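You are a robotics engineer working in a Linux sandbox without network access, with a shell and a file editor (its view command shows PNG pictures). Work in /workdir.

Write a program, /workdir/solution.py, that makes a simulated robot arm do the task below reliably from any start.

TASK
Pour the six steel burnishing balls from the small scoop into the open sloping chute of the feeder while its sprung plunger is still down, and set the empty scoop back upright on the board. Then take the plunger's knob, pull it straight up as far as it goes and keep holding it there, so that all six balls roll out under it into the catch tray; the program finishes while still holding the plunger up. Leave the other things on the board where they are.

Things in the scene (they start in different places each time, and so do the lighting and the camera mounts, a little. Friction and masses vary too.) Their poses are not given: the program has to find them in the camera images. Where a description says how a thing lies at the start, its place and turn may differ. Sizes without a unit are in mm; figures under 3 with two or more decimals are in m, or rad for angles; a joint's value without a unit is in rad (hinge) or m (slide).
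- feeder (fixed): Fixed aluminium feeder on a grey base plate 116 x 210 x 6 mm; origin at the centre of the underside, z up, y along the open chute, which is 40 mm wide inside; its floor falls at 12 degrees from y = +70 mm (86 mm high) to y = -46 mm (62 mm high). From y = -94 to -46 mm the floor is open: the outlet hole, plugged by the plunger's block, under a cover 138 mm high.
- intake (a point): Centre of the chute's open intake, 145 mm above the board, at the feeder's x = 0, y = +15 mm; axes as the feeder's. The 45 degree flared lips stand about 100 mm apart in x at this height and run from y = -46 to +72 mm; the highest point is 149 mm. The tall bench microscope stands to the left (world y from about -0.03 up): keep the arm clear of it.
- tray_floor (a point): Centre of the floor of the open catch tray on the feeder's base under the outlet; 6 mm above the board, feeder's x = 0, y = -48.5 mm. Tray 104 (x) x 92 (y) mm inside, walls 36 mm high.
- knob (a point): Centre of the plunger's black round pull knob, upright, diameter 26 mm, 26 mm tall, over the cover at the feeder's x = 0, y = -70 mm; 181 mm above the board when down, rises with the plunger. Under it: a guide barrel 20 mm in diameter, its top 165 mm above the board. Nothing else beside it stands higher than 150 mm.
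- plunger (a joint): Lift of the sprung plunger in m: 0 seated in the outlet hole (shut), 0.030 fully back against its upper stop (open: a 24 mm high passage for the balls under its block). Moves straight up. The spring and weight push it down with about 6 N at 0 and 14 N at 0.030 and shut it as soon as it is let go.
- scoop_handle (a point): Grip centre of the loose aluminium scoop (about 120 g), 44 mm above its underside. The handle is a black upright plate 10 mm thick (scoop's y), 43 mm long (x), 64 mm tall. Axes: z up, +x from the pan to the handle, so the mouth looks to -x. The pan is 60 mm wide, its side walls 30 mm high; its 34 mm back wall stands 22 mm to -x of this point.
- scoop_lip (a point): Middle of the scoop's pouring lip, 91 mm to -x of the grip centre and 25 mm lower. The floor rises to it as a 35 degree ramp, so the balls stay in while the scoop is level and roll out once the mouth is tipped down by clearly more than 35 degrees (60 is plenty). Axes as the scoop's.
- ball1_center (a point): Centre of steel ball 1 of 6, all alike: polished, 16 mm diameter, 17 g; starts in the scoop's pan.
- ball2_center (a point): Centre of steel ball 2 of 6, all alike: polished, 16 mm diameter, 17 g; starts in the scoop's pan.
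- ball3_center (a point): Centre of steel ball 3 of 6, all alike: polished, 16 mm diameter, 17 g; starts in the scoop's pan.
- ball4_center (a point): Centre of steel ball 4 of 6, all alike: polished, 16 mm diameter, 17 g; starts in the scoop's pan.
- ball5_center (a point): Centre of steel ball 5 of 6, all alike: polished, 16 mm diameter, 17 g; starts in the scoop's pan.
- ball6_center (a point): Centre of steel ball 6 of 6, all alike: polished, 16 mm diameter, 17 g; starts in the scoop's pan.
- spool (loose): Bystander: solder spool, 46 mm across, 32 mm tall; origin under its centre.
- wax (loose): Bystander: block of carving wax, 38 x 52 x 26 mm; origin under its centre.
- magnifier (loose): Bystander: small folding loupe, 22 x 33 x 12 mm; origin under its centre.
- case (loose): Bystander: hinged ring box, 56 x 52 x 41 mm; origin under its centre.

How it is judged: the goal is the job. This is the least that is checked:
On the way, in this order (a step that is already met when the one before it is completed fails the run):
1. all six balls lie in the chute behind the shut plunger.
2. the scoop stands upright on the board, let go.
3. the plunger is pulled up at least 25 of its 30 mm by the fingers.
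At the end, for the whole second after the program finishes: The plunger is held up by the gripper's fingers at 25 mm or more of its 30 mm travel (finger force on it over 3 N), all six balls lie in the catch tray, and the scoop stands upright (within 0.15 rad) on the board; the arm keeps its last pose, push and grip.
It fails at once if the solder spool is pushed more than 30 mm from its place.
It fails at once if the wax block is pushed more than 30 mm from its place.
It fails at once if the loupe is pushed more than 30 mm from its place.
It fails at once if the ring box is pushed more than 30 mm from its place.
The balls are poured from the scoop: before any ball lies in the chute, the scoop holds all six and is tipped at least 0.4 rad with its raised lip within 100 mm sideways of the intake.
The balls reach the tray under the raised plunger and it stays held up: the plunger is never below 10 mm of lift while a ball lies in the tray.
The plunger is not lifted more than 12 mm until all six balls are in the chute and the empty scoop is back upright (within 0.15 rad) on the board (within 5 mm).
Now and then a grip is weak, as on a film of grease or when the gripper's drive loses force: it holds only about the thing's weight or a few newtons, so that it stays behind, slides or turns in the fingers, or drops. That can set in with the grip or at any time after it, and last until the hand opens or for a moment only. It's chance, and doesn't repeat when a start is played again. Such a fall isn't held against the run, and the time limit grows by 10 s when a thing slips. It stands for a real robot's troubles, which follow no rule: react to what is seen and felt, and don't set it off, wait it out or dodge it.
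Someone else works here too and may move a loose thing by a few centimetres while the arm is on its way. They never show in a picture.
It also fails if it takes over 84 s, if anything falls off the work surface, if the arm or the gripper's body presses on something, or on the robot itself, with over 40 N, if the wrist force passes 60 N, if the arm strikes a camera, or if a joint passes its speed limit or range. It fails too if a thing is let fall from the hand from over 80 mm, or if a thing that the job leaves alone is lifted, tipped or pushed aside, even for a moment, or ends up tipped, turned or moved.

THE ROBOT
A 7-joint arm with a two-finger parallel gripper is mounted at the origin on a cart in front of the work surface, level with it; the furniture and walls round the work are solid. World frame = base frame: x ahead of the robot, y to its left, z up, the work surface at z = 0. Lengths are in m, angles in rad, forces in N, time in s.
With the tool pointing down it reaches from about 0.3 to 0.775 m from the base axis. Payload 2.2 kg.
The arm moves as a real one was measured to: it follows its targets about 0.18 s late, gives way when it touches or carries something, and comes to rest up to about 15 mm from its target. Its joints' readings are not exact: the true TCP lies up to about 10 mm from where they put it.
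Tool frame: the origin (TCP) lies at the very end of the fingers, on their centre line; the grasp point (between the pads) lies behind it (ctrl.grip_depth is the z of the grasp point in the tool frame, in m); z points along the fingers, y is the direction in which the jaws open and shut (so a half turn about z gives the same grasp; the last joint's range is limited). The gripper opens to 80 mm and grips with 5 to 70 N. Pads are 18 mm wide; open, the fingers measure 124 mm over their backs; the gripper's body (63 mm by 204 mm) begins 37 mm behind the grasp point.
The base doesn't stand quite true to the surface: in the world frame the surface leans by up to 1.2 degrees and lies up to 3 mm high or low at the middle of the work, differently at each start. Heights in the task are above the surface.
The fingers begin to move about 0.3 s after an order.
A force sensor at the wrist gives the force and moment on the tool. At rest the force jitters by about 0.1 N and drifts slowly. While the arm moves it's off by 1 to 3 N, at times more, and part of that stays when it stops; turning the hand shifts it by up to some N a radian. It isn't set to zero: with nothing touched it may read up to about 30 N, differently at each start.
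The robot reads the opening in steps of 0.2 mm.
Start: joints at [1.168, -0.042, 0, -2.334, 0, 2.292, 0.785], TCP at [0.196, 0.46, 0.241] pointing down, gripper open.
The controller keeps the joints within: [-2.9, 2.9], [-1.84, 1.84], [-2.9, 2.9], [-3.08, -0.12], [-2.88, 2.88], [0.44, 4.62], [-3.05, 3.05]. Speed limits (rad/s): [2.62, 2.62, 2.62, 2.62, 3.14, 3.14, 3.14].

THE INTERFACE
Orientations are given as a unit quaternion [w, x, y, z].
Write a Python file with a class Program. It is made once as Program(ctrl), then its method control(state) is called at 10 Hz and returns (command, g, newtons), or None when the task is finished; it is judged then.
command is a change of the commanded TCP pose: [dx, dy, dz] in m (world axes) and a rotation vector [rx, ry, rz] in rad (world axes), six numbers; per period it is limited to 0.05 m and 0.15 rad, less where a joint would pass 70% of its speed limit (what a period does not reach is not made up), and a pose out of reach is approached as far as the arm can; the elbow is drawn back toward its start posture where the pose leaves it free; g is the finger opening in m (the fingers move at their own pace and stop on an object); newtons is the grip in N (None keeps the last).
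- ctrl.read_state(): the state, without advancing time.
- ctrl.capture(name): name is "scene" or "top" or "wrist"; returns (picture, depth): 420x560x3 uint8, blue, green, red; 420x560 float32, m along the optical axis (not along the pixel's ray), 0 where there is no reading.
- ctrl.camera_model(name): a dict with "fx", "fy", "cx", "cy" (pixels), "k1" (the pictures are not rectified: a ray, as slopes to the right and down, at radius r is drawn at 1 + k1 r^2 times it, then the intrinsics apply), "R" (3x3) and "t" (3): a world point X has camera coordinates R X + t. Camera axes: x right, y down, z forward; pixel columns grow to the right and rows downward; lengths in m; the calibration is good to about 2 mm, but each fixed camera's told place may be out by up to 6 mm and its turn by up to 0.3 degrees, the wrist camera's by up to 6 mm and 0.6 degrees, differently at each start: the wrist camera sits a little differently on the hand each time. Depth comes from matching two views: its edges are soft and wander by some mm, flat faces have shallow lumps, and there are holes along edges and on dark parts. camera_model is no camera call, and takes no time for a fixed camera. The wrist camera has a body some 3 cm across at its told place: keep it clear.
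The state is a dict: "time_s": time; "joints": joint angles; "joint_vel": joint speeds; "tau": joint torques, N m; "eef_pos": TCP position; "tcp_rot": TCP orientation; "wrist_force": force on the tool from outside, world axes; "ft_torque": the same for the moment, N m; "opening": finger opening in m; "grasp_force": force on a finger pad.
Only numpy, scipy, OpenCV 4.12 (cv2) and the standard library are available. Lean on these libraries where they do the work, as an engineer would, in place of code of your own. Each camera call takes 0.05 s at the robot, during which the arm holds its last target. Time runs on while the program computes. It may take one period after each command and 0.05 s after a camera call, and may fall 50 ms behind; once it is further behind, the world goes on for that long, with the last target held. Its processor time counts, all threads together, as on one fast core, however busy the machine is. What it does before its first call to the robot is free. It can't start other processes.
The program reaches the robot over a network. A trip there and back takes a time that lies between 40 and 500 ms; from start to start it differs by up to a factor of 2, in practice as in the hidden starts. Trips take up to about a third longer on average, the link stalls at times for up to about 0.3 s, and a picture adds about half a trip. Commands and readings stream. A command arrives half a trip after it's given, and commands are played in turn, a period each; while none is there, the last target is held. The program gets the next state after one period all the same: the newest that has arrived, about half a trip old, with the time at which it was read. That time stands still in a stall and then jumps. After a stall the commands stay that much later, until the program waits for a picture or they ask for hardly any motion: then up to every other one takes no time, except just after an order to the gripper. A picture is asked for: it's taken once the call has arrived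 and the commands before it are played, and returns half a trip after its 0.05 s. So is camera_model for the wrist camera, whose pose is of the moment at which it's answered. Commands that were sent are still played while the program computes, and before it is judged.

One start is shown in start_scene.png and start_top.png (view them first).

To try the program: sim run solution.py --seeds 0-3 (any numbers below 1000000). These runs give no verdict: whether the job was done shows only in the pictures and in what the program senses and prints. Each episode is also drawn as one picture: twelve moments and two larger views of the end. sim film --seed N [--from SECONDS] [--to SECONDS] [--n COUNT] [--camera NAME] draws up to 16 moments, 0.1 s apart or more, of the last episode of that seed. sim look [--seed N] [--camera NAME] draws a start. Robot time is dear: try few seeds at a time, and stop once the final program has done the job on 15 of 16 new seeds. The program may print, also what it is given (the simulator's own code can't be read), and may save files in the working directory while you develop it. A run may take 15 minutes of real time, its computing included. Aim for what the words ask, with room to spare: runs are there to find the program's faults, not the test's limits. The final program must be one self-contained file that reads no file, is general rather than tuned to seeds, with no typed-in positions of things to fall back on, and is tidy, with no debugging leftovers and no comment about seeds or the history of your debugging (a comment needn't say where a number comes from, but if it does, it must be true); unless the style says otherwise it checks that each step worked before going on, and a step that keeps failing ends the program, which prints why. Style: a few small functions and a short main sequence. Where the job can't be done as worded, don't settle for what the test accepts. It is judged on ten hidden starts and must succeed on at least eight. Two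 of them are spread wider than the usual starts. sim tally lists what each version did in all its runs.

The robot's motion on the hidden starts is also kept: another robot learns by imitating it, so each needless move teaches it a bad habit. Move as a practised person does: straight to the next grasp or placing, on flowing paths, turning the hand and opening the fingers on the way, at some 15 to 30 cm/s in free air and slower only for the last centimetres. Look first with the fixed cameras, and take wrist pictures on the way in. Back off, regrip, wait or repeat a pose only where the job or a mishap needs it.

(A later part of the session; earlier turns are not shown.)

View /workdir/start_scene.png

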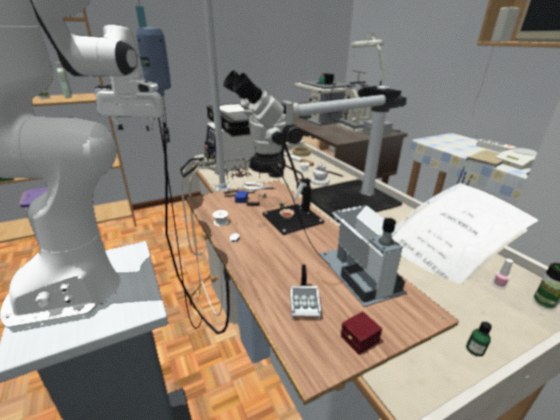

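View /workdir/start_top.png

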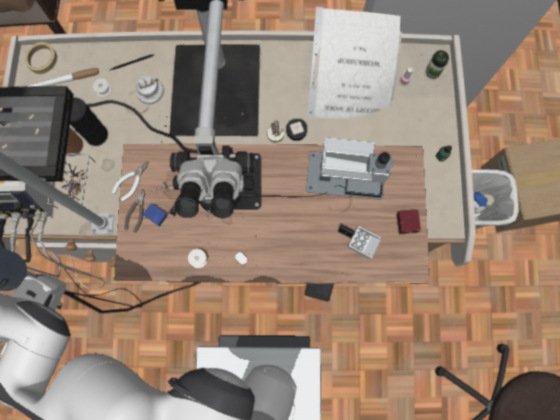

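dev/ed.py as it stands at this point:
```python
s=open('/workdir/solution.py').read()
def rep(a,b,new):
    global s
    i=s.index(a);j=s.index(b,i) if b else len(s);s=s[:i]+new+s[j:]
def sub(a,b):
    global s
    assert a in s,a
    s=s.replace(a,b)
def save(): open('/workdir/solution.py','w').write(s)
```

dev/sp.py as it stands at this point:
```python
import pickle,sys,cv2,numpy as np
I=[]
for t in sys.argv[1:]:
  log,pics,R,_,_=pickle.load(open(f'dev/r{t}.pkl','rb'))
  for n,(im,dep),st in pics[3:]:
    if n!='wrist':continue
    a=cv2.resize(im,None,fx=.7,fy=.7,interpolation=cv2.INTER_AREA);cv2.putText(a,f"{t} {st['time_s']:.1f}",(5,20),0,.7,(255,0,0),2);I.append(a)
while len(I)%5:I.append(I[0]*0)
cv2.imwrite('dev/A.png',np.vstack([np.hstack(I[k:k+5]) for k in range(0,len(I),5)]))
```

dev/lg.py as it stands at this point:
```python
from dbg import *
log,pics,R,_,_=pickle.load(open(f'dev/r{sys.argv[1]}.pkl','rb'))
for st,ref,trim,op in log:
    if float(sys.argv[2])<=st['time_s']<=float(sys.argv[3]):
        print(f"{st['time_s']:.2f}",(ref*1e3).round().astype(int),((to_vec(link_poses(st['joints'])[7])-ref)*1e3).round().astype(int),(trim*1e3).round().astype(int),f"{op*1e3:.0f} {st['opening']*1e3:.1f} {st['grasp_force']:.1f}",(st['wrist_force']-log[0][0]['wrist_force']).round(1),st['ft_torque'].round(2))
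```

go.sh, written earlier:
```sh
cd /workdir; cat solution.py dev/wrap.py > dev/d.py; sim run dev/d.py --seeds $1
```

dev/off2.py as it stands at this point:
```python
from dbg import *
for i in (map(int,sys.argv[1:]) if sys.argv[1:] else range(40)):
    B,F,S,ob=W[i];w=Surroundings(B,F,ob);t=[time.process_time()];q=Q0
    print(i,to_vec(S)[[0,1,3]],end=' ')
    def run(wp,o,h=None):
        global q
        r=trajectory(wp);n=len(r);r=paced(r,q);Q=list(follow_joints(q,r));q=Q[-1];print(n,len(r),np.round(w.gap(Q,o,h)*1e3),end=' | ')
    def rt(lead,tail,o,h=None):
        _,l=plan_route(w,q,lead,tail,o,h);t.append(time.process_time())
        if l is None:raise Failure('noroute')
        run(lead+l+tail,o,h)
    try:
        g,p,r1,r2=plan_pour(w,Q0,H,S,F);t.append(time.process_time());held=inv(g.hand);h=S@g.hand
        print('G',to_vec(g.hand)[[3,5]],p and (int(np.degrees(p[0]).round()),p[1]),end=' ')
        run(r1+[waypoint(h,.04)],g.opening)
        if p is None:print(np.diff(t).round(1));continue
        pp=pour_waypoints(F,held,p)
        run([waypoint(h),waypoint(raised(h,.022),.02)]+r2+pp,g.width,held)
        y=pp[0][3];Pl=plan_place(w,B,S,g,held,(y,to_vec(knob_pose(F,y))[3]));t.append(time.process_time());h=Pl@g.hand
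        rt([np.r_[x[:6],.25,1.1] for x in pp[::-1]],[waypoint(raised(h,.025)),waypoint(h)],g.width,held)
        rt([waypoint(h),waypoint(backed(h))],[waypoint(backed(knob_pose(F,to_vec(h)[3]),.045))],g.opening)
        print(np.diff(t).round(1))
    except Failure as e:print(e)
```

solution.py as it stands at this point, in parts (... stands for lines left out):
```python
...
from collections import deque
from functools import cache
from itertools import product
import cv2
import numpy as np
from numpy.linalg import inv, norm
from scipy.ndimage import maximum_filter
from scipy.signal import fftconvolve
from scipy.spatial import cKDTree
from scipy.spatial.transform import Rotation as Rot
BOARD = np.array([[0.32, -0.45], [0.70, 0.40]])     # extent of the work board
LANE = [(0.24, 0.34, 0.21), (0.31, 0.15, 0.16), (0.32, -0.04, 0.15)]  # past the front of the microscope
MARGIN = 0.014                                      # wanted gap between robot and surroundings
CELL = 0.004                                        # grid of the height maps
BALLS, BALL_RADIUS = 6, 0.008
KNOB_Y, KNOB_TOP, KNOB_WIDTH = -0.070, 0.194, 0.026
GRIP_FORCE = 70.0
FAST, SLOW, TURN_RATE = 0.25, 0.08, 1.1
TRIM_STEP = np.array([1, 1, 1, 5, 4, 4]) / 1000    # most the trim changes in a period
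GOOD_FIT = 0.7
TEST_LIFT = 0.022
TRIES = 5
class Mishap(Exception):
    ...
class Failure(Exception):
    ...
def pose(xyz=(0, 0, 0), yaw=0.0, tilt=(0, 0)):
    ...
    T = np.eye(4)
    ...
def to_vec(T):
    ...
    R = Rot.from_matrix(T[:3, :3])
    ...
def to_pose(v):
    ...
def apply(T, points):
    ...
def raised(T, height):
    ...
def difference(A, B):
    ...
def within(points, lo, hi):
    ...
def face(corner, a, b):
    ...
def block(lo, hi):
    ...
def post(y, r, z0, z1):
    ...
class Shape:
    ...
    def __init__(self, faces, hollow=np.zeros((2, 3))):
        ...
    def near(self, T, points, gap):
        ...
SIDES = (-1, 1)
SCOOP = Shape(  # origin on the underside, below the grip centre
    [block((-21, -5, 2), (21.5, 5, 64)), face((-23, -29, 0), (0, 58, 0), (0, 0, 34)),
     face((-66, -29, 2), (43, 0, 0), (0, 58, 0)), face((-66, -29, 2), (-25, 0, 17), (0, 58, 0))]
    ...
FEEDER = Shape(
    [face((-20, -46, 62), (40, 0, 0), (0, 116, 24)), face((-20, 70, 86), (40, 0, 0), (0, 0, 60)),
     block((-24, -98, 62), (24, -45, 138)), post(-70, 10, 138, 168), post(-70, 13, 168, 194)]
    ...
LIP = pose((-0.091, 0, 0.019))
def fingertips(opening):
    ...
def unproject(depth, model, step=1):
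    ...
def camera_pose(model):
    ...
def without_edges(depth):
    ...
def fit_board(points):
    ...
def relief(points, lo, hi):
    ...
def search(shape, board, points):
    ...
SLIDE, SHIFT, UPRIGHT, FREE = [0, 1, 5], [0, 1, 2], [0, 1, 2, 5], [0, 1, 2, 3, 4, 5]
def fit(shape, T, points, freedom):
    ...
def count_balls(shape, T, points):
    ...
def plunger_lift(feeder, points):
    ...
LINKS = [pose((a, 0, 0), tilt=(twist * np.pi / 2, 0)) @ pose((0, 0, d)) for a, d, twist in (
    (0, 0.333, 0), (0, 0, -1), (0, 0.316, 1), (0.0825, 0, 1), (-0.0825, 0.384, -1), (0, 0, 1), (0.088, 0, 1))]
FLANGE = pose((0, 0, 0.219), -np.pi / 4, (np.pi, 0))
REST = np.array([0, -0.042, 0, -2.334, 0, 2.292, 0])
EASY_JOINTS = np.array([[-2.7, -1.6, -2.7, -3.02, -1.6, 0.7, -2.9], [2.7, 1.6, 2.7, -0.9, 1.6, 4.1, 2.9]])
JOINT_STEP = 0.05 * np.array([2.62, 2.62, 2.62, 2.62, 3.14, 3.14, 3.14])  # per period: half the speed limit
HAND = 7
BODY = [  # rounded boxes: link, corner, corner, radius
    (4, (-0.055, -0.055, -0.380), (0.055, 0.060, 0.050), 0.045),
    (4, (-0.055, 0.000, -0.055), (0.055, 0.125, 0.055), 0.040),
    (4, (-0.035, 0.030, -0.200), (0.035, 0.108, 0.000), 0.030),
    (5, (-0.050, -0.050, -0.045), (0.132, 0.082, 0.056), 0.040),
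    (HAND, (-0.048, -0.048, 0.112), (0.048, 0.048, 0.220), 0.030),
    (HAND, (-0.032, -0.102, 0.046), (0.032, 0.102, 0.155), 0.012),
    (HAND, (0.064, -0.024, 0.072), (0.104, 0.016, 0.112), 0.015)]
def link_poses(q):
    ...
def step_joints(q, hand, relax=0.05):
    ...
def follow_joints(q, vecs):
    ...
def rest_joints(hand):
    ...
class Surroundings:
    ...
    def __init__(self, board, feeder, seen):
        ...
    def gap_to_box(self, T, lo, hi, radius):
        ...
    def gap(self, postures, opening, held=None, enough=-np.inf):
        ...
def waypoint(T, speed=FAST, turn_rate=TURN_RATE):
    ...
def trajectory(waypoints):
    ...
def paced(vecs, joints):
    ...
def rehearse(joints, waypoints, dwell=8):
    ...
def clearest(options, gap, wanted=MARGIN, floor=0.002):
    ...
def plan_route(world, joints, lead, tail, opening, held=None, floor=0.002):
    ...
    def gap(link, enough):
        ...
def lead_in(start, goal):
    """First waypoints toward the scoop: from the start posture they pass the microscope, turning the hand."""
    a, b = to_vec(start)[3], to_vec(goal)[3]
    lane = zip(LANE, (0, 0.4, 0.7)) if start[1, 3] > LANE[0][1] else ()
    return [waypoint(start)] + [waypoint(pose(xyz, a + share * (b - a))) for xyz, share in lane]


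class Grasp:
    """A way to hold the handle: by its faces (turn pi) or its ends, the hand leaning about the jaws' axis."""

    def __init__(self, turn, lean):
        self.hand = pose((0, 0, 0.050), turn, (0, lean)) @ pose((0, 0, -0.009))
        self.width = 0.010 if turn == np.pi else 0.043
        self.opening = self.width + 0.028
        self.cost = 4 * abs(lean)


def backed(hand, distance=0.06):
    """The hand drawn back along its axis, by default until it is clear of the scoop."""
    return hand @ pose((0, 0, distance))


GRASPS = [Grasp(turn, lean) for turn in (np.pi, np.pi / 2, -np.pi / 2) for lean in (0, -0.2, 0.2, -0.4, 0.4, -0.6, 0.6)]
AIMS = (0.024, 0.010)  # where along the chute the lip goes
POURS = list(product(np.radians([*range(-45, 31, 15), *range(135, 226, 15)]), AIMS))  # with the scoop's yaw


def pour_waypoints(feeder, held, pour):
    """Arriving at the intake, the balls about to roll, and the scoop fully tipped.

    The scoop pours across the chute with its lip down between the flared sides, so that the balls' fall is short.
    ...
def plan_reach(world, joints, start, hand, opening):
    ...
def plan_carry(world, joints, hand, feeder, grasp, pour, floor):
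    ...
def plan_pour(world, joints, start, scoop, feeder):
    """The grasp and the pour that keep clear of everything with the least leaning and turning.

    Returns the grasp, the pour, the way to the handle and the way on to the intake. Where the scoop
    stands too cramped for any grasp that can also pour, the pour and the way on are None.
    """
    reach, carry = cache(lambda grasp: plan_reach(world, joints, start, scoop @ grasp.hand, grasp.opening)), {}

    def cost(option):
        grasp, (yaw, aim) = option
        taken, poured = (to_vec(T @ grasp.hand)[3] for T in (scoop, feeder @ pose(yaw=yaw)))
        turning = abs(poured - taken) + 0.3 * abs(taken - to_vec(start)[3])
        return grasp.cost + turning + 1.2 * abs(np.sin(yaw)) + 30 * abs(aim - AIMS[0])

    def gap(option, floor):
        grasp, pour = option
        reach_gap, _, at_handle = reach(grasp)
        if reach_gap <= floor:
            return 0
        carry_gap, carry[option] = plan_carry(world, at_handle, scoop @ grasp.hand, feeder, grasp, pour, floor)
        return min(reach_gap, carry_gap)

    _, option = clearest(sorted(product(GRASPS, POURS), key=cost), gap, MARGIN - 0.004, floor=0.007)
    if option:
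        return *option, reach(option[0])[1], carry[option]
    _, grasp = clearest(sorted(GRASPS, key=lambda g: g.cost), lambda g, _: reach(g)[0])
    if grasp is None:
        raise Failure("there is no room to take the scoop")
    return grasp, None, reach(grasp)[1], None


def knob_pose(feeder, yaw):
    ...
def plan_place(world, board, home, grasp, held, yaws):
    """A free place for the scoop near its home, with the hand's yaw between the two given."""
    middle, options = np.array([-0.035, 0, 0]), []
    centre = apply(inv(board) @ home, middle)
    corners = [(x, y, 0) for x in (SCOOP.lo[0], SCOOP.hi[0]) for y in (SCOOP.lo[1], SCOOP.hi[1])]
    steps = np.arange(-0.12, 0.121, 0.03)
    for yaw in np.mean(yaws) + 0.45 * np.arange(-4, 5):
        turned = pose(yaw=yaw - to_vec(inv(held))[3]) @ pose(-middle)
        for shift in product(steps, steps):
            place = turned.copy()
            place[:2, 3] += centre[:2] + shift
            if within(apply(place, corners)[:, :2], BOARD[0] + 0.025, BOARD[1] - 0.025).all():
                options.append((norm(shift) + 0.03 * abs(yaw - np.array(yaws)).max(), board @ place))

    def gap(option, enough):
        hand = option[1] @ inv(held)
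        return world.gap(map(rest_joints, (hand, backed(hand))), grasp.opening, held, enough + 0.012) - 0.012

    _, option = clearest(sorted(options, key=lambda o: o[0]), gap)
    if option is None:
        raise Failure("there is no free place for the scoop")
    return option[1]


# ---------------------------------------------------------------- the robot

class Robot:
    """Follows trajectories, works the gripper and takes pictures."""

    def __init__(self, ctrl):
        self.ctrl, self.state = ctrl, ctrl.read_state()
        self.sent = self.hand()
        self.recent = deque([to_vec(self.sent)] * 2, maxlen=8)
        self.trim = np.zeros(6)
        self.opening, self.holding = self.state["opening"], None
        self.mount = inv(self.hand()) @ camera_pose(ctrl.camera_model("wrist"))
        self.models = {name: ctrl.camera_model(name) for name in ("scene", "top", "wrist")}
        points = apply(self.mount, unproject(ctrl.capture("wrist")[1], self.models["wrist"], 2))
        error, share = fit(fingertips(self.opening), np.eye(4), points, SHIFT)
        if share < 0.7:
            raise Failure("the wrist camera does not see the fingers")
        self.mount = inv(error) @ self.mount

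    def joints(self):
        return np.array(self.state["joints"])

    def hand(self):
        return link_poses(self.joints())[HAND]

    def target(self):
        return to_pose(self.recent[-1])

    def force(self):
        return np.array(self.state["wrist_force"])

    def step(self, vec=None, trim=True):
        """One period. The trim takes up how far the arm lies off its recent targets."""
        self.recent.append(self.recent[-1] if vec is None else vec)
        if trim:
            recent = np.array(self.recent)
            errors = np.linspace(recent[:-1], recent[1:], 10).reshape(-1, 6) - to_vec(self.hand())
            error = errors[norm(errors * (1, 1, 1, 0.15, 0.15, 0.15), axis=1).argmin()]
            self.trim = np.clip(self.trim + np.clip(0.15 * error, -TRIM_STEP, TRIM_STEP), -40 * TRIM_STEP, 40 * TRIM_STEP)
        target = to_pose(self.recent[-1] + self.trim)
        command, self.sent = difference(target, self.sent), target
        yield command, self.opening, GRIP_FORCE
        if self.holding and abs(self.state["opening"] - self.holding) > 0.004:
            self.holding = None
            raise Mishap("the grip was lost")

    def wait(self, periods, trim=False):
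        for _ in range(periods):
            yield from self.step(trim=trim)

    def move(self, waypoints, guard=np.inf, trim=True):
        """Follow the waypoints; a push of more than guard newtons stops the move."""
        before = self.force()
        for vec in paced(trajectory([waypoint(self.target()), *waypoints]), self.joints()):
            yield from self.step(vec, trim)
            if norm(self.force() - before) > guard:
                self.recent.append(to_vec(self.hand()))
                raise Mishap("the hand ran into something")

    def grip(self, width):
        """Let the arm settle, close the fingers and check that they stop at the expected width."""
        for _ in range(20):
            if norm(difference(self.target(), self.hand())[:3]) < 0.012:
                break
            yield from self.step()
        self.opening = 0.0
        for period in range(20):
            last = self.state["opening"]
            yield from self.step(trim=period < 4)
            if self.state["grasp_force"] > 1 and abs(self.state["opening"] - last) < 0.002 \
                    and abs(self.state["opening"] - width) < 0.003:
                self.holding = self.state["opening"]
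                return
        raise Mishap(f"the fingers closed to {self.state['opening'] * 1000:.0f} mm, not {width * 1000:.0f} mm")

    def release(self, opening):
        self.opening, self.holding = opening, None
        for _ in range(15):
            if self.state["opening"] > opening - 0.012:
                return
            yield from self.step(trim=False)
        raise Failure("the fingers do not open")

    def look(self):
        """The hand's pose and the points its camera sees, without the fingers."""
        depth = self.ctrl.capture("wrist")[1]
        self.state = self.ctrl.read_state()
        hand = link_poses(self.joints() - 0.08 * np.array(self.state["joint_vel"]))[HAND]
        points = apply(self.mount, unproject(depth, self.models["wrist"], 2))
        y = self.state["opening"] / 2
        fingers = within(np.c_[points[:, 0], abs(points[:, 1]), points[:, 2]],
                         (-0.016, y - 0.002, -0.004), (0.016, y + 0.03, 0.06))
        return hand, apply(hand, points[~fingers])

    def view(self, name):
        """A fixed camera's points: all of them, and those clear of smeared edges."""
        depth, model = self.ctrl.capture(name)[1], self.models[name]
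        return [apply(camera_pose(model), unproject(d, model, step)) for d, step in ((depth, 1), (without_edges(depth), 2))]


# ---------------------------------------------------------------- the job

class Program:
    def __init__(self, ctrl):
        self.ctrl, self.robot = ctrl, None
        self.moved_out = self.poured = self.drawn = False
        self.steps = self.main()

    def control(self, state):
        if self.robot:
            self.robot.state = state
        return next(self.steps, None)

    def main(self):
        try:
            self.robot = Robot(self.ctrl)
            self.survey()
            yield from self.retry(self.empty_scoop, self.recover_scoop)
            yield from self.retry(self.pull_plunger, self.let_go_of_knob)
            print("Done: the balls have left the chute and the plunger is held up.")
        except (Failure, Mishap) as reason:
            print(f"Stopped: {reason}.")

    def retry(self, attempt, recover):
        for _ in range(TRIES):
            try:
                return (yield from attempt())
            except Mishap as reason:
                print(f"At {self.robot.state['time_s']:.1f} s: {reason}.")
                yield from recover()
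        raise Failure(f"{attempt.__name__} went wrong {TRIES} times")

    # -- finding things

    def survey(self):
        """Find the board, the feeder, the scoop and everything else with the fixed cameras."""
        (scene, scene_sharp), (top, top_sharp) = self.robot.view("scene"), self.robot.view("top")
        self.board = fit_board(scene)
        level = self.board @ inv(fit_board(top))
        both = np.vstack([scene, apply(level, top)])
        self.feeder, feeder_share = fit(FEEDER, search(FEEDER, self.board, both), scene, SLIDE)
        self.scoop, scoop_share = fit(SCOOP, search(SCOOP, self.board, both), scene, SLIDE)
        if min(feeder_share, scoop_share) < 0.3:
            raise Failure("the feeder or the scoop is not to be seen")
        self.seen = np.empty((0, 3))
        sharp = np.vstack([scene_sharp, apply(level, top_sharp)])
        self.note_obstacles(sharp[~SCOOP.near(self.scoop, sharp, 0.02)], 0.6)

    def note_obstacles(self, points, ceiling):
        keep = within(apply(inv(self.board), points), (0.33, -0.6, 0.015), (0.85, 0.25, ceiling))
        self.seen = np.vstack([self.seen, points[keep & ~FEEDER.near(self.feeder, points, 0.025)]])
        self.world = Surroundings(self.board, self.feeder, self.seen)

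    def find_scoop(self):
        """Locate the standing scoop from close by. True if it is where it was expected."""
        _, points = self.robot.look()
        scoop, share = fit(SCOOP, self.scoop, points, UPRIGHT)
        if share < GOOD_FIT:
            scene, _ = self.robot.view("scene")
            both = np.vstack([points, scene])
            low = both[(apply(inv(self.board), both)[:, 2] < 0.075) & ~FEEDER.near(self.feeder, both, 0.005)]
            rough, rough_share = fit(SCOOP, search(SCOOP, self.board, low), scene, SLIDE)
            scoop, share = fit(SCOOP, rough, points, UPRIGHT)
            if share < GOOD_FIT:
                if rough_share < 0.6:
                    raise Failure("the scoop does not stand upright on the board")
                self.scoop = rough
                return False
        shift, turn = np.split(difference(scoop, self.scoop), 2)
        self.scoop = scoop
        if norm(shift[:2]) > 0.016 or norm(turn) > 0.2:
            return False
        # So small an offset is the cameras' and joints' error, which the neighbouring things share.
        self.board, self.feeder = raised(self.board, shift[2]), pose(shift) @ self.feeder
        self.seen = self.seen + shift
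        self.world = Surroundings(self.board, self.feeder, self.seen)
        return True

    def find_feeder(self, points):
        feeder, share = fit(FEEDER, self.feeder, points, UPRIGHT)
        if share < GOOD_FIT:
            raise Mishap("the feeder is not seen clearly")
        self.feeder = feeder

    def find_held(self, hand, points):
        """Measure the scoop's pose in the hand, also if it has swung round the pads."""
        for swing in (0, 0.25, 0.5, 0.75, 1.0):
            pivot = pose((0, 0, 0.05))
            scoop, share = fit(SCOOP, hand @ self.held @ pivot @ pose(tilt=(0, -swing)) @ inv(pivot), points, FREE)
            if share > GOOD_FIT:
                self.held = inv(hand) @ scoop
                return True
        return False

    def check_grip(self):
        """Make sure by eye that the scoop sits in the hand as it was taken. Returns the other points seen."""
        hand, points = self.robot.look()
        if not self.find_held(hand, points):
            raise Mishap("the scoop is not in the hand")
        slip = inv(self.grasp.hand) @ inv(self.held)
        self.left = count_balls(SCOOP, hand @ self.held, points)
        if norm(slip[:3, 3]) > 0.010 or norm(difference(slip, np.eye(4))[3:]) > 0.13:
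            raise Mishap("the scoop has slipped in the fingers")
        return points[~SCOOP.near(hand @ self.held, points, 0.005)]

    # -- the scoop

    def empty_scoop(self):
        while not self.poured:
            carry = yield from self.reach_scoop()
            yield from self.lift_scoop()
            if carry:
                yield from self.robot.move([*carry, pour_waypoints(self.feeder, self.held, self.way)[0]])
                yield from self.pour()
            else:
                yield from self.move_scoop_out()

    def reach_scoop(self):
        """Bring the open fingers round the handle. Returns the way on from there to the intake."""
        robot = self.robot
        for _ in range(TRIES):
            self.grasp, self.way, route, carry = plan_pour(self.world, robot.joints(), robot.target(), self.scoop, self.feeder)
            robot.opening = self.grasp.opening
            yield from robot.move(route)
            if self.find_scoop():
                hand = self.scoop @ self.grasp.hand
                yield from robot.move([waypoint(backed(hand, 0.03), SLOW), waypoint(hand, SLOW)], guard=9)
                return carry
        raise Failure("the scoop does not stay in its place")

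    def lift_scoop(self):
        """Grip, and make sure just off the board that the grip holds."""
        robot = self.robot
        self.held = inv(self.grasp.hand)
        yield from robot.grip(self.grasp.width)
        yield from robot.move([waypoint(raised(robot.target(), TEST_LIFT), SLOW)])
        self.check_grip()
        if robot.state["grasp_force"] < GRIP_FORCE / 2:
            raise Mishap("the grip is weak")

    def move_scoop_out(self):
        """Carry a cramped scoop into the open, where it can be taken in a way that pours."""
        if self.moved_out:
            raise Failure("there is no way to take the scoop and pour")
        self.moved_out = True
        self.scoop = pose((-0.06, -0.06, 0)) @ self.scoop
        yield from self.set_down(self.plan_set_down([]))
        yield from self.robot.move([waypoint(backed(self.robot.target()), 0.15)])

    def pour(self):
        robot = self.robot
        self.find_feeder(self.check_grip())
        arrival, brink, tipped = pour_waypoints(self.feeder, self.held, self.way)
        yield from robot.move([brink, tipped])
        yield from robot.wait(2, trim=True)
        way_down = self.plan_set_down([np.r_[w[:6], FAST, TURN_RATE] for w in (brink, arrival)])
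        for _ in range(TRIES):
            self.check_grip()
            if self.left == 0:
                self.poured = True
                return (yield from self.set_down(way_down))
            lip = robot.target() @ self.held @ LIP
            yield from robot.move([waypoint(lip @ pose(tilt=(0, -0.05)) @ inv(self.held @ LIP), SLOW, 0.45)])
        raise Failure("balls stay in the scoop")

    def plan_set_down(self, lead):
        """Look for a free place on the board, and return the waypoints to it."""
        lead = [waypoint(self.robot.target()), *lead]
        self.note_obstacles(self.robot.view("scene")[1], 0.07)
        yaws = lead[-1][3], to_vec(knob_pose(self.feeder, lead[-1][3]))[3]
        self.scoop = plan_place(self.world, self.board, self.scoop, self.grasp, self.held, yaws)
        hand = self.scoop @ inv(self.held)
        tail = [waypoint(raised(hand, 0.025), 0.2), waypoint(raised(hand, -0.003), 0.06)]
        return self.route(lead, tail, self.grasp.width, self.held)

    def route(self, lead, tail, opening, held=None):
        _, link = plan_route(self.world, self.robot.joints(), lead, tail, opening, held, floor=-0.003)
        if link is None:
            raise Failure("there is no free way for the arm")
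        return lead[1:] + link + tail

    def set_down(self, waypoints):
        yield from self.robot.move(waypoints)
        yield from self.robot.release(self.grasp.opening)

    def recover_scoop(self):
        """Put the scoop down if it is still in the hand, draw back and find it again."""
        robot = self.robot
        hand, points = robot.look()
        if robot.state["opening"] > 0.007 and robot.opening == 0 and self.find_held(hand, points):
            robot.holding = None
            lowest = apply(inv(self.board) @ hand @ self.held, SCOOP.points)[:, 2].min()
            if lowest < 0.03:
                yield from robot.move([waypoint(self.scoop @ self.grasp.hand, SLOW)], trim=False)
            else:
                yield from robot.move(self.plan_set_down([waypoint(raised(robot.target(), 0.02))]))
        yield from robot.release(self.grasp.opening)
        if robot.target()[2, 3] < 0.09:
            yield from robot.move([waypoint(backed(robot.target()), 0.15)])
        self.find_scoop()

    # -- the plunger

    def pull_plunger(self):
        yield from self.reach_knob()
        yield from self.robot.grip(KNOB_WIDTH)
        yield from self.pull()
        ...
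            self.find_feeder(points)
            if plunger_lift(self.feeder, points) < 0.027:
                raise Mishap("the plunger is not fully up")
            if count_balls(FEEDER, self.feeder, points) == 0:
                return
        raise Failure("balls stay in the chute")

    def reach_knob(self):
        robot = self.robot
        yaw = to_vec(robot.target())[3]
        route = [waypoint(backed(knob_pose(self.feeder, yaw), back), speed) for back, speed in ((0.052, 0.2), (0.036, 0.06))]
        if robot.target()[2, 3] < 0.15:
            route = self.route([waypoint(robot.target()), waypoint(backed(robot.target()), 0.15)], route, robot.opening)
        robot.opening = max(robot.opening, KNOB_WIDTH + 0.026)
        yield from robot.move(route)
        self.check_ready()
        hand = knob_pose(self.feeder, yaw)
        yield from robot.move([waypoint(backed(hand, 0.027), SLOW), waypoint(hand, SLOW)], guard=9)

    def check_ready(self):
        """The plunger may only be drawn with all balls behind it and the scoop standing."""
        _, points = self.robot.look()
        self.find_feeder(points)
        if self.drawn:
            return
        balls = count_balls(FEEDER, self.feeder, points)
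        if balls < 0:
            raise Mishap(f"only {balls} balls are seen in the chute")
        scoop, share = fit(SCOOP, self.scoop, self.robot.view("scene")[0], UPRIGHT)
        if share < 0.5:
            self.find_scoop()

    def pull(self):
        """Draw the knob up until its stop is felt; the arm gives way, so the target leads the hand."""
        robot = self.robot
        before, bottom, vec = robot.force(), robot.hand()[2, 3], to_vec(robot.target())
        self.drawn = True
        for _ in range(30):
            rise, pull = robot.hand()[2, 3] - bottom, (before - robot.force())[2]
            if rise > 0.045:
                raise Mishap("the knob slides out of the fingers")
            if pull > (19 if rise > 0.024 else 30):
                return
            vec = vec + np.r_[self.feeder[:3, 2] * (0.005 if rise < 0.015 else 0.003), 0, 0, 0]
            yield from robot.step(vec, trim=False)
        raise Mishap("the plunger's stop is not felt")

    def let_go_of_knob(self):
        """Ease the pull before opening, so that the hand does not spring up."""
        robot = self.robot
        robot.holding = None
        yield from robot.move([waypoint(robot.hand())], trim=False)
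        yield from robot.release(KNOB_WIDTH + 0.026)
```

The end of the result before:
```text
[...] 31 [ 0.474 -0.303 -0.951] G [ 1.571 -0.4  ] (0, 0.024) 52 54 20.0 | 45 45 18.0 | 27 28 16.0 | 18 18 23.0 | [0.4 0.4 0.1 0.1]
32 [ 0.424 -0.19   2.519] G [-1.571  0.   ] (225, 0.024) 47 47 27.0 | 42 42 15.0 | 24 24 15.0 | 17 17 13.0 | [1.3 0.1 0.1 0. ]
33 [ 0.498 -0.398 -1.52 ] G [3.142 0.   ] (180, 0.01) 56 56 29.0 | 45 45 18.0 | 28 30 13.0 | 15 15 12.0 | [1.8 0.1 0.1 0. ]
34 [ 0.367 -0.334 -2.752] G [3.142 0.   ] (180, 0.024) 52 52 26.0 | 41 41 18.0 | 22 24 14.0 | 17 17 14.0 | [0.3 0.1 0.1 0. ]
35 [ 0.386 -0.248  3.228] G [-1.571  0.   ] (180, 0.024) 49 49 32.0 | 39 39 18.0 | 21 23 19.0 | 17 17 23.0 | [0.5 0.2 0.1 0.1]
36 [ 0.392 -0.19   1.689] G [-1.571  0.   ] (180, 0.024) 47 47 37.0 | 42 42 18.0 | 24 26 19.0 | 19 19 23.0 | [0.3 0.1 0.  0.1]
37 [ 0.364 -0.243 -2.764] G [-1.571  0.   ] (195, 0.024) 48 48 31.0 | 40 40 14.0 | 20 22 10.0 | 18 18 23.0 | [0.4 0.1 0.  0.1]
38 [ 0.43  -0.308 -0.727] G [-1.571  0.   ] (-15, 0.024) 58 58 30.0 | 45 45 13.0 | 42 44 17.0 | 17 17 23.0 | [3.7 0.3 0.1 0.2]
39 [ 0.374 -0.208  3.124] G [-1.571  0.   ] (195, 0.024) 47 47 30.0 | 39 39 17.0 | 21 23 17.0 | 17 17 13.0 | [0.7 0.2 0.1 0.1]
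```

```bash
cd /workdir; cat > dev/e5.py <<'E'
from ed import *
rep("class Grasp","def backed",'''class Grasp:
    """A way to hold the handle: by its faces (turn pi) or by its ends, the hand leaning about the jaws' axis.

    With a twist the hand comes down askew, and the closing jaws turn the scoop into line.
    """

    def __init__(self, turn, lean, twist=0.0):
        self.hand = pose((0, 0, 0.050), turn, (0, lean)) @ pose((0, 0, -0.009))
        self.twist = twist
        self.width = 0.010 if turn == np.pi else 0.043
        self.opening = self.width + 0.028
        self.cost = 4 * abs(lean) + 4 * abs(twist)

    def on(self, scoop):
        return scoop @ pose(yaw=self.twist) @ self.hand


''')
sub("for lean in (0, -0.2, 0.2, -0.4, 0.4, -0.6, 0.6)]\n","for lean in (0, -0.2, 0.2, -0.4, 0.4, -0.6, 0.6)]\nGRASPS += [Grasp(np.pi, lean, twist) for lean in (0, 0.2, -0.2) for twist in (-0.35, 0.35)]\n")
sub("start, scoop @ grasp.hand, grasp.opening","start, grasp.on(scoop), grasp.opening")
sub("(to_vec(T @ grasp.hand)[3] for T in (scoop, feeder @ pose(yaw=yaw)))","to_vec(grasp.on(scoop))[3], to_vec(feeder @ pose(yaw=yaw) @ grasp.hand)[3]")
sub("at_handle, scoop @ grasp.hand,","at_handle, grasp.on(scoop),")
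sub('''                hand = self.scoop @ self.grasp.hand
                yield from robot.move([waypoint(backed(hand, 0.03)''','''                hand = self.grasp.on(self.scoop)
                yield from robot.move([waypoint(backed(hand, 0.03)''')
rep("    def check_grip","    # -- the scoop",'''    def check_held(self):
        """Make sure by eye that the scoop is in the hand. Returns the hand's pose and the points seen."""
        hand, points = self.robot.look()
        if not self.find_held(hand, points):
            raise Mishap("the scoop is not in the hand")
        return hand, points

''')
rep("    def lift_scoop","    def move_scoop_out",'''    def lift_scoop(self):
        """Grip, and make sure just off the board that the grip holds; if not, put it back and grip afresh."""
        robot = self.robot
        for _ in range(TRIES):
            self.held, down = inv(self.grasp.hand), robot.target()
            self.scoop = down @ self.held
            yield from robot.grip(self.grasp.width)
            yield from robot.move([waypoint(raised(down, TEST_LIFT), SLOW)])
            self.check_held()
            slide, swing = norm(difference(inv(self.held), self.grasp.hand).reshape(2, 3), axis=1)
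            if slide < 0.009 and swing < 0.1 and robot.gripping_firmly():
                return
            print(f"At {robot.state['time_s']:.1f} s: the grip on the scoop is weak.")
            robot.holding = None
            yield from robot.move([waypoint(down, SLOW)], trim=False)
            yield from robot.release(self.grasp.opening)
            if not self.find_scoop():
                raise Mishap("the scoop has shifted")
            yield from robot.move([waypoint(self.scoop @ self.grasp.hand, SLOW)], guard=9)
        raise Failure("the grip on the scoop stays weak")

''')
sub('''        self.find_feeder(self.check_grip())
''','''        hand, points = self.check_held()
        self.find_feeder(points[~SCOOP.near(hand @ self.held, points, 0.005)])
''')
sub('''            self.check_grip()
            if self.left == 0:''','''            hand, points = self.check_held()
            if count_balls(SCOOP, hand @ self.held, points) == 0:''')
sub('''    def step(self''','''    def gripping_firmly(self):
        return self.state["grasp_force"] > GRIP_FORCE / 2

    def step(self''')
rep("    def recover_scoop","    # -- the plunger",'''    def recover_scoop(self):
        """Put the scoop down if it is still in the hand, draw back and find it again."""
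        robot = self.robot
        aloft = robot.target()[2, 3] > 0.1
        if aloft and robot.opening == 0 and robot.state["opening"] > 0.007 and self.find_held(*robot.look()):
            yield from robot.move(self.plan_set_down([waypoint(raised(robot.target(), 0.03))]))
        yield from robot.release(self.grasp.opening)
        if robot.target()[2, 3] < 0.1:
            yield from robot.move([waypoint(backed(robot.target(), 0.05), 0.15)])
        else:
            yield from robot.wait(8)
        self.find_scoop()

''')
rep("    def reach_knob","    def check_ready",'''    def reach_knob(self):
        robot = self.robot
        hand = knob_pose(self.feeder, to_vec(robot.target())[3])
        if norm(difference(hand, robot.target())[:2]) > 0.02:
            lead = [waypoint(robot.target()), waypoint(backed(robot.target()), 0.15)]
            tail = [waypoint(backed(hand, 0.052), 0.2), waypoint(backed(hand, 0.036), 0.06)]
            route = self.route(lead, tail, robot.opening)
            robot.opening = max(robot.opening, KNOB_WIDTH + 0.026)
            yield from robot.move(route)
        self.check_ready()
        hand = knob_pose(self.feeder, to_vec(hand)[3])
        way = [hand] if robot.target()[2, 3] < hand[2, 3] + 0.027 else [backed(hand, 0.027), hand]
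        yield from robot.move([waypoint(T, SLOW) for T in way], guard=9)

''')
sub('''            if rise > 0.045:
''','''            if rise < 0.012 and not robot.gripping_firmly():
                raise Mishap("the grip on the knob is weak")
            if rise > 0.045:
''')
rep("    def let_go_of_knob",None,'''    def let_go_of_knob(self):
        """Ease any pull before opening, so that the hand does not spring up; if the hand is empty, draw it back."""
        robot = self.robot
        robot.holding = None
        if robot.opening == 0:
            yield from robot.move([waypoint(robot.hand())], trim=False)
            yield from robot.release(KNOB_WIDTH + 0.026)
        else:
            above = backed(knob_pose(self.feeder, to_vec(robot.target())[3]), 0.036)
            yield from robot.move([waypoint(above, SLOW)])
''')
save()
E
python3 dev/e5.py; sed -i 's/h=S@g.hand/h=g.on(S)/; s/to_vec(g.hand)\[\[3,5\]\],p and/to_vec(g.hand)[[3,5]],g.twist,p and/' dev/off2.py; export OMP_NUM_THREADS=1 OPENBLAS_NUM_THREADS=1; python3 dev/off2.py 2 5 20 24 25 30; rm dev/r[0-9]*.pkl; bash dev/go.sh 2-5; sim tally | tail -2
```

```text
2 [ 0.503 -0.125  0.703] G [1.571 0.2  ] 0.0 (0, 0.024) 60 60 8.0 | 46 46 10.0 | 26 28 14.0 | 18 18 13.0 | [4.2 0.3 0.3 0.2]
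5 [ 0.406 -0.199 -1.736] G [ 1.571 -0.4  ] 0.0 (0, 0.024) 47 63 12.0 | 47 60 13.0 | noroute
20 [ 0.468 -0.179  1.507] G [-1.571 -0.6  ] 0.0 (165, 0.024) 47 60 29.0 | 42 45 17.0 | 21 22 17.0 | 18 18 23.0 | [8.9 0.2 0.1 0.1]
24 [ 0.458 -0.191  0.066] G [3.142 0.   ] -0.35 (-30, 0.024) 48 50 30.0 | 45 45 15.0 | 26 28 16.0 | 17 17 18.0 | [3.2 0.2 0.1 0.1]
25 [ 0.449 -0.199  0.224] G [1.571 0.4  ] 0.0 (15, 0.024) 48 48 18.0 | 48 48 12.0 | 27 28 16.0 | 17 19 13.0 | [4.5 0.1 0.1 0. ]
30 [ 0.46  -0.169  0.917] G [1.571 0.2  ] 0.0 (-15, 0.01) 47 48 17.0 | 45 45 13.0 | 26 28 9.0 | 16 16 19.0 | [6.4 0.2 0.1 0.1]
seed 2: stopped at 10.57 s: the program stopped with an error, or used up its computing time (10.57 s, 1.78 s of it while the program computed)
  peaks (forces smoothed over 0.04 s; joint_speed as a share of its limit): {'wrist_N': 2.62, 'joint_speed': 0.49}
  printed:
    Traceback (most recent call last):
      File "/workdir/dev/d.py", line 930, in control
        tag=f"{int(abs(s.log[0][0]['wrist_force'][0])*1e3)}";print('tag',tag,'grasp',to_vec(s.grasp.hand)[[3,5]].round(1),np.round(s.way,3),'F',to_vec(s.feeder)[:2].round(3))
                                                                                                                          ~~~~~~~~^^^^^^^^^
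    TypeError: unsupported operand type(s) for *: 'NoneType' and 'float'
    0 __init__ fing 1.00 [-4 -1 -1  0  0  0]
    0.0 survey F 0.66 [-14   1   0   0  -1  57]
    0.0 survey S 0.84 [-3  3  0 -1 -2 91]
    7.8 find_scoop S 0.98 [  3 -12   4   0   1 -35]
    10.4 find_held S 1.00 [  1  -2  -3 -32  25  -7]
    Stopped: there is no free way for the arm.
seed 3: ran (24.33 s, 0.86 s of it while the program computed)
  peaks (forces smoothed over 0.04 s; joint_speed as a share of its limit): {'wrist_N': 20.64, 'joint_speed': 0.64}
  printed:
    0 __init__ fing 1.00 [ 1 -1  2  0  0  0]
    0.0 survey F 0.61 [-8  2  0 -2  0 64]
    0.0 survey S 0.96 [ -2   2   0   0   0 -11]
    5.2 find_scoop S 0.98 [ 4 -3  3 -1  0 52]
    7.8 find_held S 0.99 [ -4   2  -1 -18  12  -1]
    9.6 find_held S 0.99 [  4   1  -1   7 -30  -1]
    9.6 find_feeder F 0.87 [7 3 5 0 0 4]
    12.0 find_held S 1.00 [ 0  0  0  1  1 -2]
       balls 0
    18.3 find_feeder F 0.98 [ -3  -5  -4   0   0 -13]
       balls 7
    18.3 check_ready S 0.33 [ -8 -12 -15  -1   0  23]
    18.7 find_scoop S 0.97 [  -1  -16   -3    4    0 -148]
    22.9 find_feeder F 0.95 [-1  1  2  0  0 -9]
       lift 0.0293
       balls 0
    Done: the balls have left the chute and the plunger is held up.
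    tag 3819 grasp [-1.6  0. ] [3.403 0.024] F [ 0.599 -0.3  ]
seed 4: ran (19.12 s, 0.85 s of it while the program computed)
  peaks (forces smoothed over 0.04 s; joint_speed as a share of its limit): {'wrist_N': 4.01, 'joint_speed': 0.51}
  printed:
    0 __init__ fing 1.00 [ 1  0 -6  0  0  0]
    0.0 survey F 0.71 [-4  4  0  1  0 68]
    0.0 survey S 0.92 [  1  -4   0   2   1 139]
    5.9 find_scoop S 0.90 [  1  -3   2   0   0 -34]
    8.5 find_held S 0.96 [  3   1   3   6 -26 -11]
    10.2 find_held S 0.99 [ 0  0  0  7  8 -8]
    10.2 find_feeder F 0.93 [12 -2  3  0  0 -7]
    12.5 find_held S 0.99 [ 0  0  0 14 14  7]
       balls 3
    13.2 find_held S 0.99 [ 0  0  0  6  1 -2]
       balls 4
    13.9 find_held S 0.99 [ 0  0  0 -5 -2  3]
       balls 4
    14.6 find_held S 0.99 [0 0 0 7 5 1]
       balls 5
    15.3 find_held S 0.99 [ 0  1  0 -9 -4 -4]
       balls 4
    Stopped: balls stay in the scoop.
    tag 9465 grasp [3.1 0. ] [3.927 0.024] F [ 0.613 -0.323]
seed 5: ran (19.22 s, 3.59 s of it while the program computed)
  peaks (forces smoothed over 0.04 s; joint_speed as a share of its limit): {'wrist_N': 3.46, 'joint_speed': 0.57}
  printed:
    0 __init__ fing 1.00 [ 4 -2 -4  0  0  0]
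    0.0 survey F 0.72 [ -7  -2   0   0   0 -16]
    0.0 survey S 0.88 [  2  -3   0   0  -2 143]
    8.8 find_scoop S 0.99 [ 4 -3  4  0  0 -3]
    11.4 find_held S 0.98 [  2  -3  -7 -13 -15 -19]
    15.0 find_held S 0.98 [ 0  0  0  6 -3  6]
    15.0 find_feeder F 0.90 [ 4 -2 -1  0  0 11]
    Stopped: there is no free way for the arm.
    tag 1899 grasp [ 1.6 -0.4] [0.    0.024] F [ 0.541 -0.217]
seed 2 drawn, picture: /workdir/pics/film_47_2.png
seed 3 drawn, picture: /workdir/pics/film_47_3.png
seed 4 drawn, picture: /workdir/pics/film_47_4.png
seed 5 drawn, picture: /workdir/pics/film_47_5.png
4 run
version 5, dev/d.py: 4 runs, on seeds 2-5; peak wrist force 21 N, highest fall 52 mm, largest shift of a thing to be left alone 0 mm
The program as it stands hasn't run.
```

```bash
cd /workdir; python3 dev/sp.py 3819 9465 1899; python3 dev/lg.py 3819 14 17; sim film --seed 3 --from 14.6 --to 17.6 --n 12
```

View /workdir/dev/A.png

```text
14.07 [ 383 -292   67 2754   17    1] [  15    4   73 -191   48  -32] [ -7   3  -2  25 -28   2] 0 42.3 70.0 [-2.7  0.3 -0.7] [-0.03 -0.14 -0.01]
14.17 [ 382 -291   57 2758   16    1] [   7    6   63 -134   27  -28] [ -6   2  -2  29 -27   6] 0 42.3 70.0 [-1.6  0.1 -1.2] [-0.05 -0.11 -0.01]
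14.27 [ 382 -291   50 2758   16    1] [ -1   8  50 -78   8 -24] [ -5   1  -2  32 -26   9] 0 42.3 70.0 [-2.   0.4 -1.7] [-0.08 -0.07 -0.01]
14.38 [ 382 -291   44 2758   16    1] [ -6   8  36 -34  -5 -19] [ -4   0  -2  34 -24  12] 0 42.3 70.0 [-1.4  0.3 -1.7] [-0.11 -0.05 -0.01]
14.47 [ 382 -291   40 2758   16    1] [ -9   8  26  -9 -11 -15] [ -3  -1  -2  35 -23  14] 0 42.3 70.0 [-1.3 -0.2 -2.1] [-0.13 -0.06  0.  ]
14.56 [ 382 -291   37 2758   16    1] [ -9   7  19   4 -12 -12] [ -2  -2  -2  34 -21  16] 0 42.3 70.0 [-1.2 -0.5 -2.1] [-0.14 -0.08 -0.  ]
14.68 [ 382 -291   36 2758   16    1] [-10   8  12  14 -12  -8] [ -1  -3  -2  32 -19  17] 0 42.3 70.0 [-1.2 -0.4 -1.9] [-0.11 -0.07 -0.02]
14.78 [ 382 -291   36 2758   16    1] [-10   8   7  18 -11  -4] [  0  -4  -2  29 -17  18] 0 42.3 70.0 [-1.1 -0.  -1.5] [-0.13 -0.07 -0.02]
14.88 [ 382 -291   36 2758   16    1] [-10   8   4  20 -10  -1] [  0  -4  -2  29 -17  18] 71 42.3 70.1 [-3.4  1.2  6.8] [0.56 0.09 0.1 ]
14.93 [ 382 -291   36 2758   16    1] [ -9   7   4  21 -10   3] [  0  -4  -2  29 -17  18] 71 42.3 70.0 [-1.4 -0.   0.3] [ 0.02 -0.1   0.02]
14.93 [ 382 -291   36 2758   16    1] [ -9   7   4  21 -10   3] [  0  -4  -2  29 -17  18] 71 42.3 70.0 [-1.4 -0.   0.3] [ 0.02 -0.1   0.02]
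15.17 [ 382 -291   36 2758   16    1] [-7  6  4 20 -9  7] [  0  -4  -2  29 -17  18] 71 42.3 70.0 [-1.3  0.2  0.8] [ 0.07 -0.09  0.02]
15.27 [ 382 -291   36 2758   16    1] [-7  6  4 20 -9  8] [  0  -4  -2  29 -17  18] 71 42.3 70.0 [-1.5  0.1  0.9] [ 0.1  -0.08  0.02]
15.37 [ 382 -291   36 2758   16    1] [-6  5  4 20 -9  8] [  0  -4  -2  29 -17  18] 71 47.1 0.0 [-1.  -0.1  0.1] [-0.07 -0.07 -0.01]
15.47 [ 382 -291   36 2758   16    1] [-6  5  4 20 -9  8] [  0  -4  -2  29 -17  18] 71 56.5 0.0 [-1.1 -0.  -0.1] [-0.08 -0.06 -0.02]
15.57 [ 382 -291   39 2758   16    1] [ -6   5   0  19 -10   8] [  1  -5  -2  27 -16  17] 71 67.1 0.0 [-1.1 -0.2 -0.2] [-0.08 -0.06 -0.01]
15.68 [ 382 -291   47 2758   16    1] [ -6   5  -7  19 -10   8] [  2  -6  -2  24 -14  16] 71 70.6 0.0 [-1. -0. -0.] [-0.08 -0.06 -0.01]
15.77 [ 382 -291   59 2758   16    1] [ -6   5 -19  19 -11   8] [  3  -6  -2  21 -13  14] 71 71.0 0.0 [-0.9 -0.  -0.1] [-0.09 -0.06 -0.01]
15.86 [ 382 -291   74 2758   16    1] [ -6   5 -34  19 -11   8] [  4  -7  -2  18 -11  13] 71 71.0 0.0 [-1.1 -0.  -0.1] [-0.07 -0.06 -0.01]
15.97 [ 383 -291   90 2755   15    1] [ -7   4 -50  21 -11   9] [ 5 -8 -2 15 -9 12] 71 71.0 0.0 [-1.  -0.2 -0.2] [-0.07 -0.04 -0.02]
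16.07 [ 388 -292  106 2736   15    1] [-10   5 -65  40  -9  12] [ 6 -8 -2 13 -8 10] 71 71.0 0.0 [-1.7 -0.  -0.7] [-0.07 -0.04 -0.01]
16.17 [ 397 -296  120 2695   13    2] [-17   6 -77  81  -7  16] [ 6 -9 -2 10 -7  7] 71 71.0 0.0 [-1.2 -0.  -0.8] [-0.08 -0.05 -0.02]
16.27 [ 411 -301  131 2634   10    2] [-28  10 -81 142  -6  17] [ 6 -9 -2  7 -5  5] 71 71.0 0.0 [-0.9 -0.3 -1. ] [-0.09 -0.04 -0.02]
16.37 [ 428 -306  140 2562    7    2] [-42  14 -79 216  -5  17] [ 5 -9 -2  4 -3  2] 71 71.0 0.0 [-1.5 -0.3 -0.6] [-0.09 -0.04 -0.  ]
16.48 [ 445 -312  149 2489    4    3] [-55  19 -70 282  -5  17] [ 4 -8 -2  2  0 -1] 71 71.0 0.0 [-1.5 -0.1 -0.7] [-0.08 -0.02 -0.  ]
16.57 [ 462 -318  158 2416    1    3] [-68  22 -63 334  -3  18] [ 3 -8 -1  1  2 -4] 71 71.0 0.0 [-1.3  0.1  0.4] [-0.07 -0.   -0.01]
16.67 [ 479 -324  167 2343   -2    3] [-77  25 -54 366  -3  18] [ 2 -7 -1  0  5 -7] 71 71.0 0.0 [-1.9 -0.4  0.8] [-0.09  0.02 -0.  ]
16.77 [ 496 -330  176 2271   -5    4] [-81  26 -48 377  -3  18] [ 2 -7  0 -2  8 -9] 71 71.0 0.0 [-1.1 -0.1 -0.1] [-0.08 -0.   -0.02]
16.87 [ 513 -336  185 2198   -8    4] [-86  29 -45 390  -3  17] [  2  -7   0  -4  10 -12] 71 71.0 0.0 [-1.1  0.7 -0.8] [-0.09 -0.03 -0.02]
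16.97 [ 530 -341  194 2125  -11    4] [-89  31 -41 393  -2  15] [  2  -7  -1  -6  13 -15] 71 71.0 0.0 [-1.2  0.4  0.6] [-0.08 -0.03 -0.03]
picture: /workdir/pics/part_0_3.png
```

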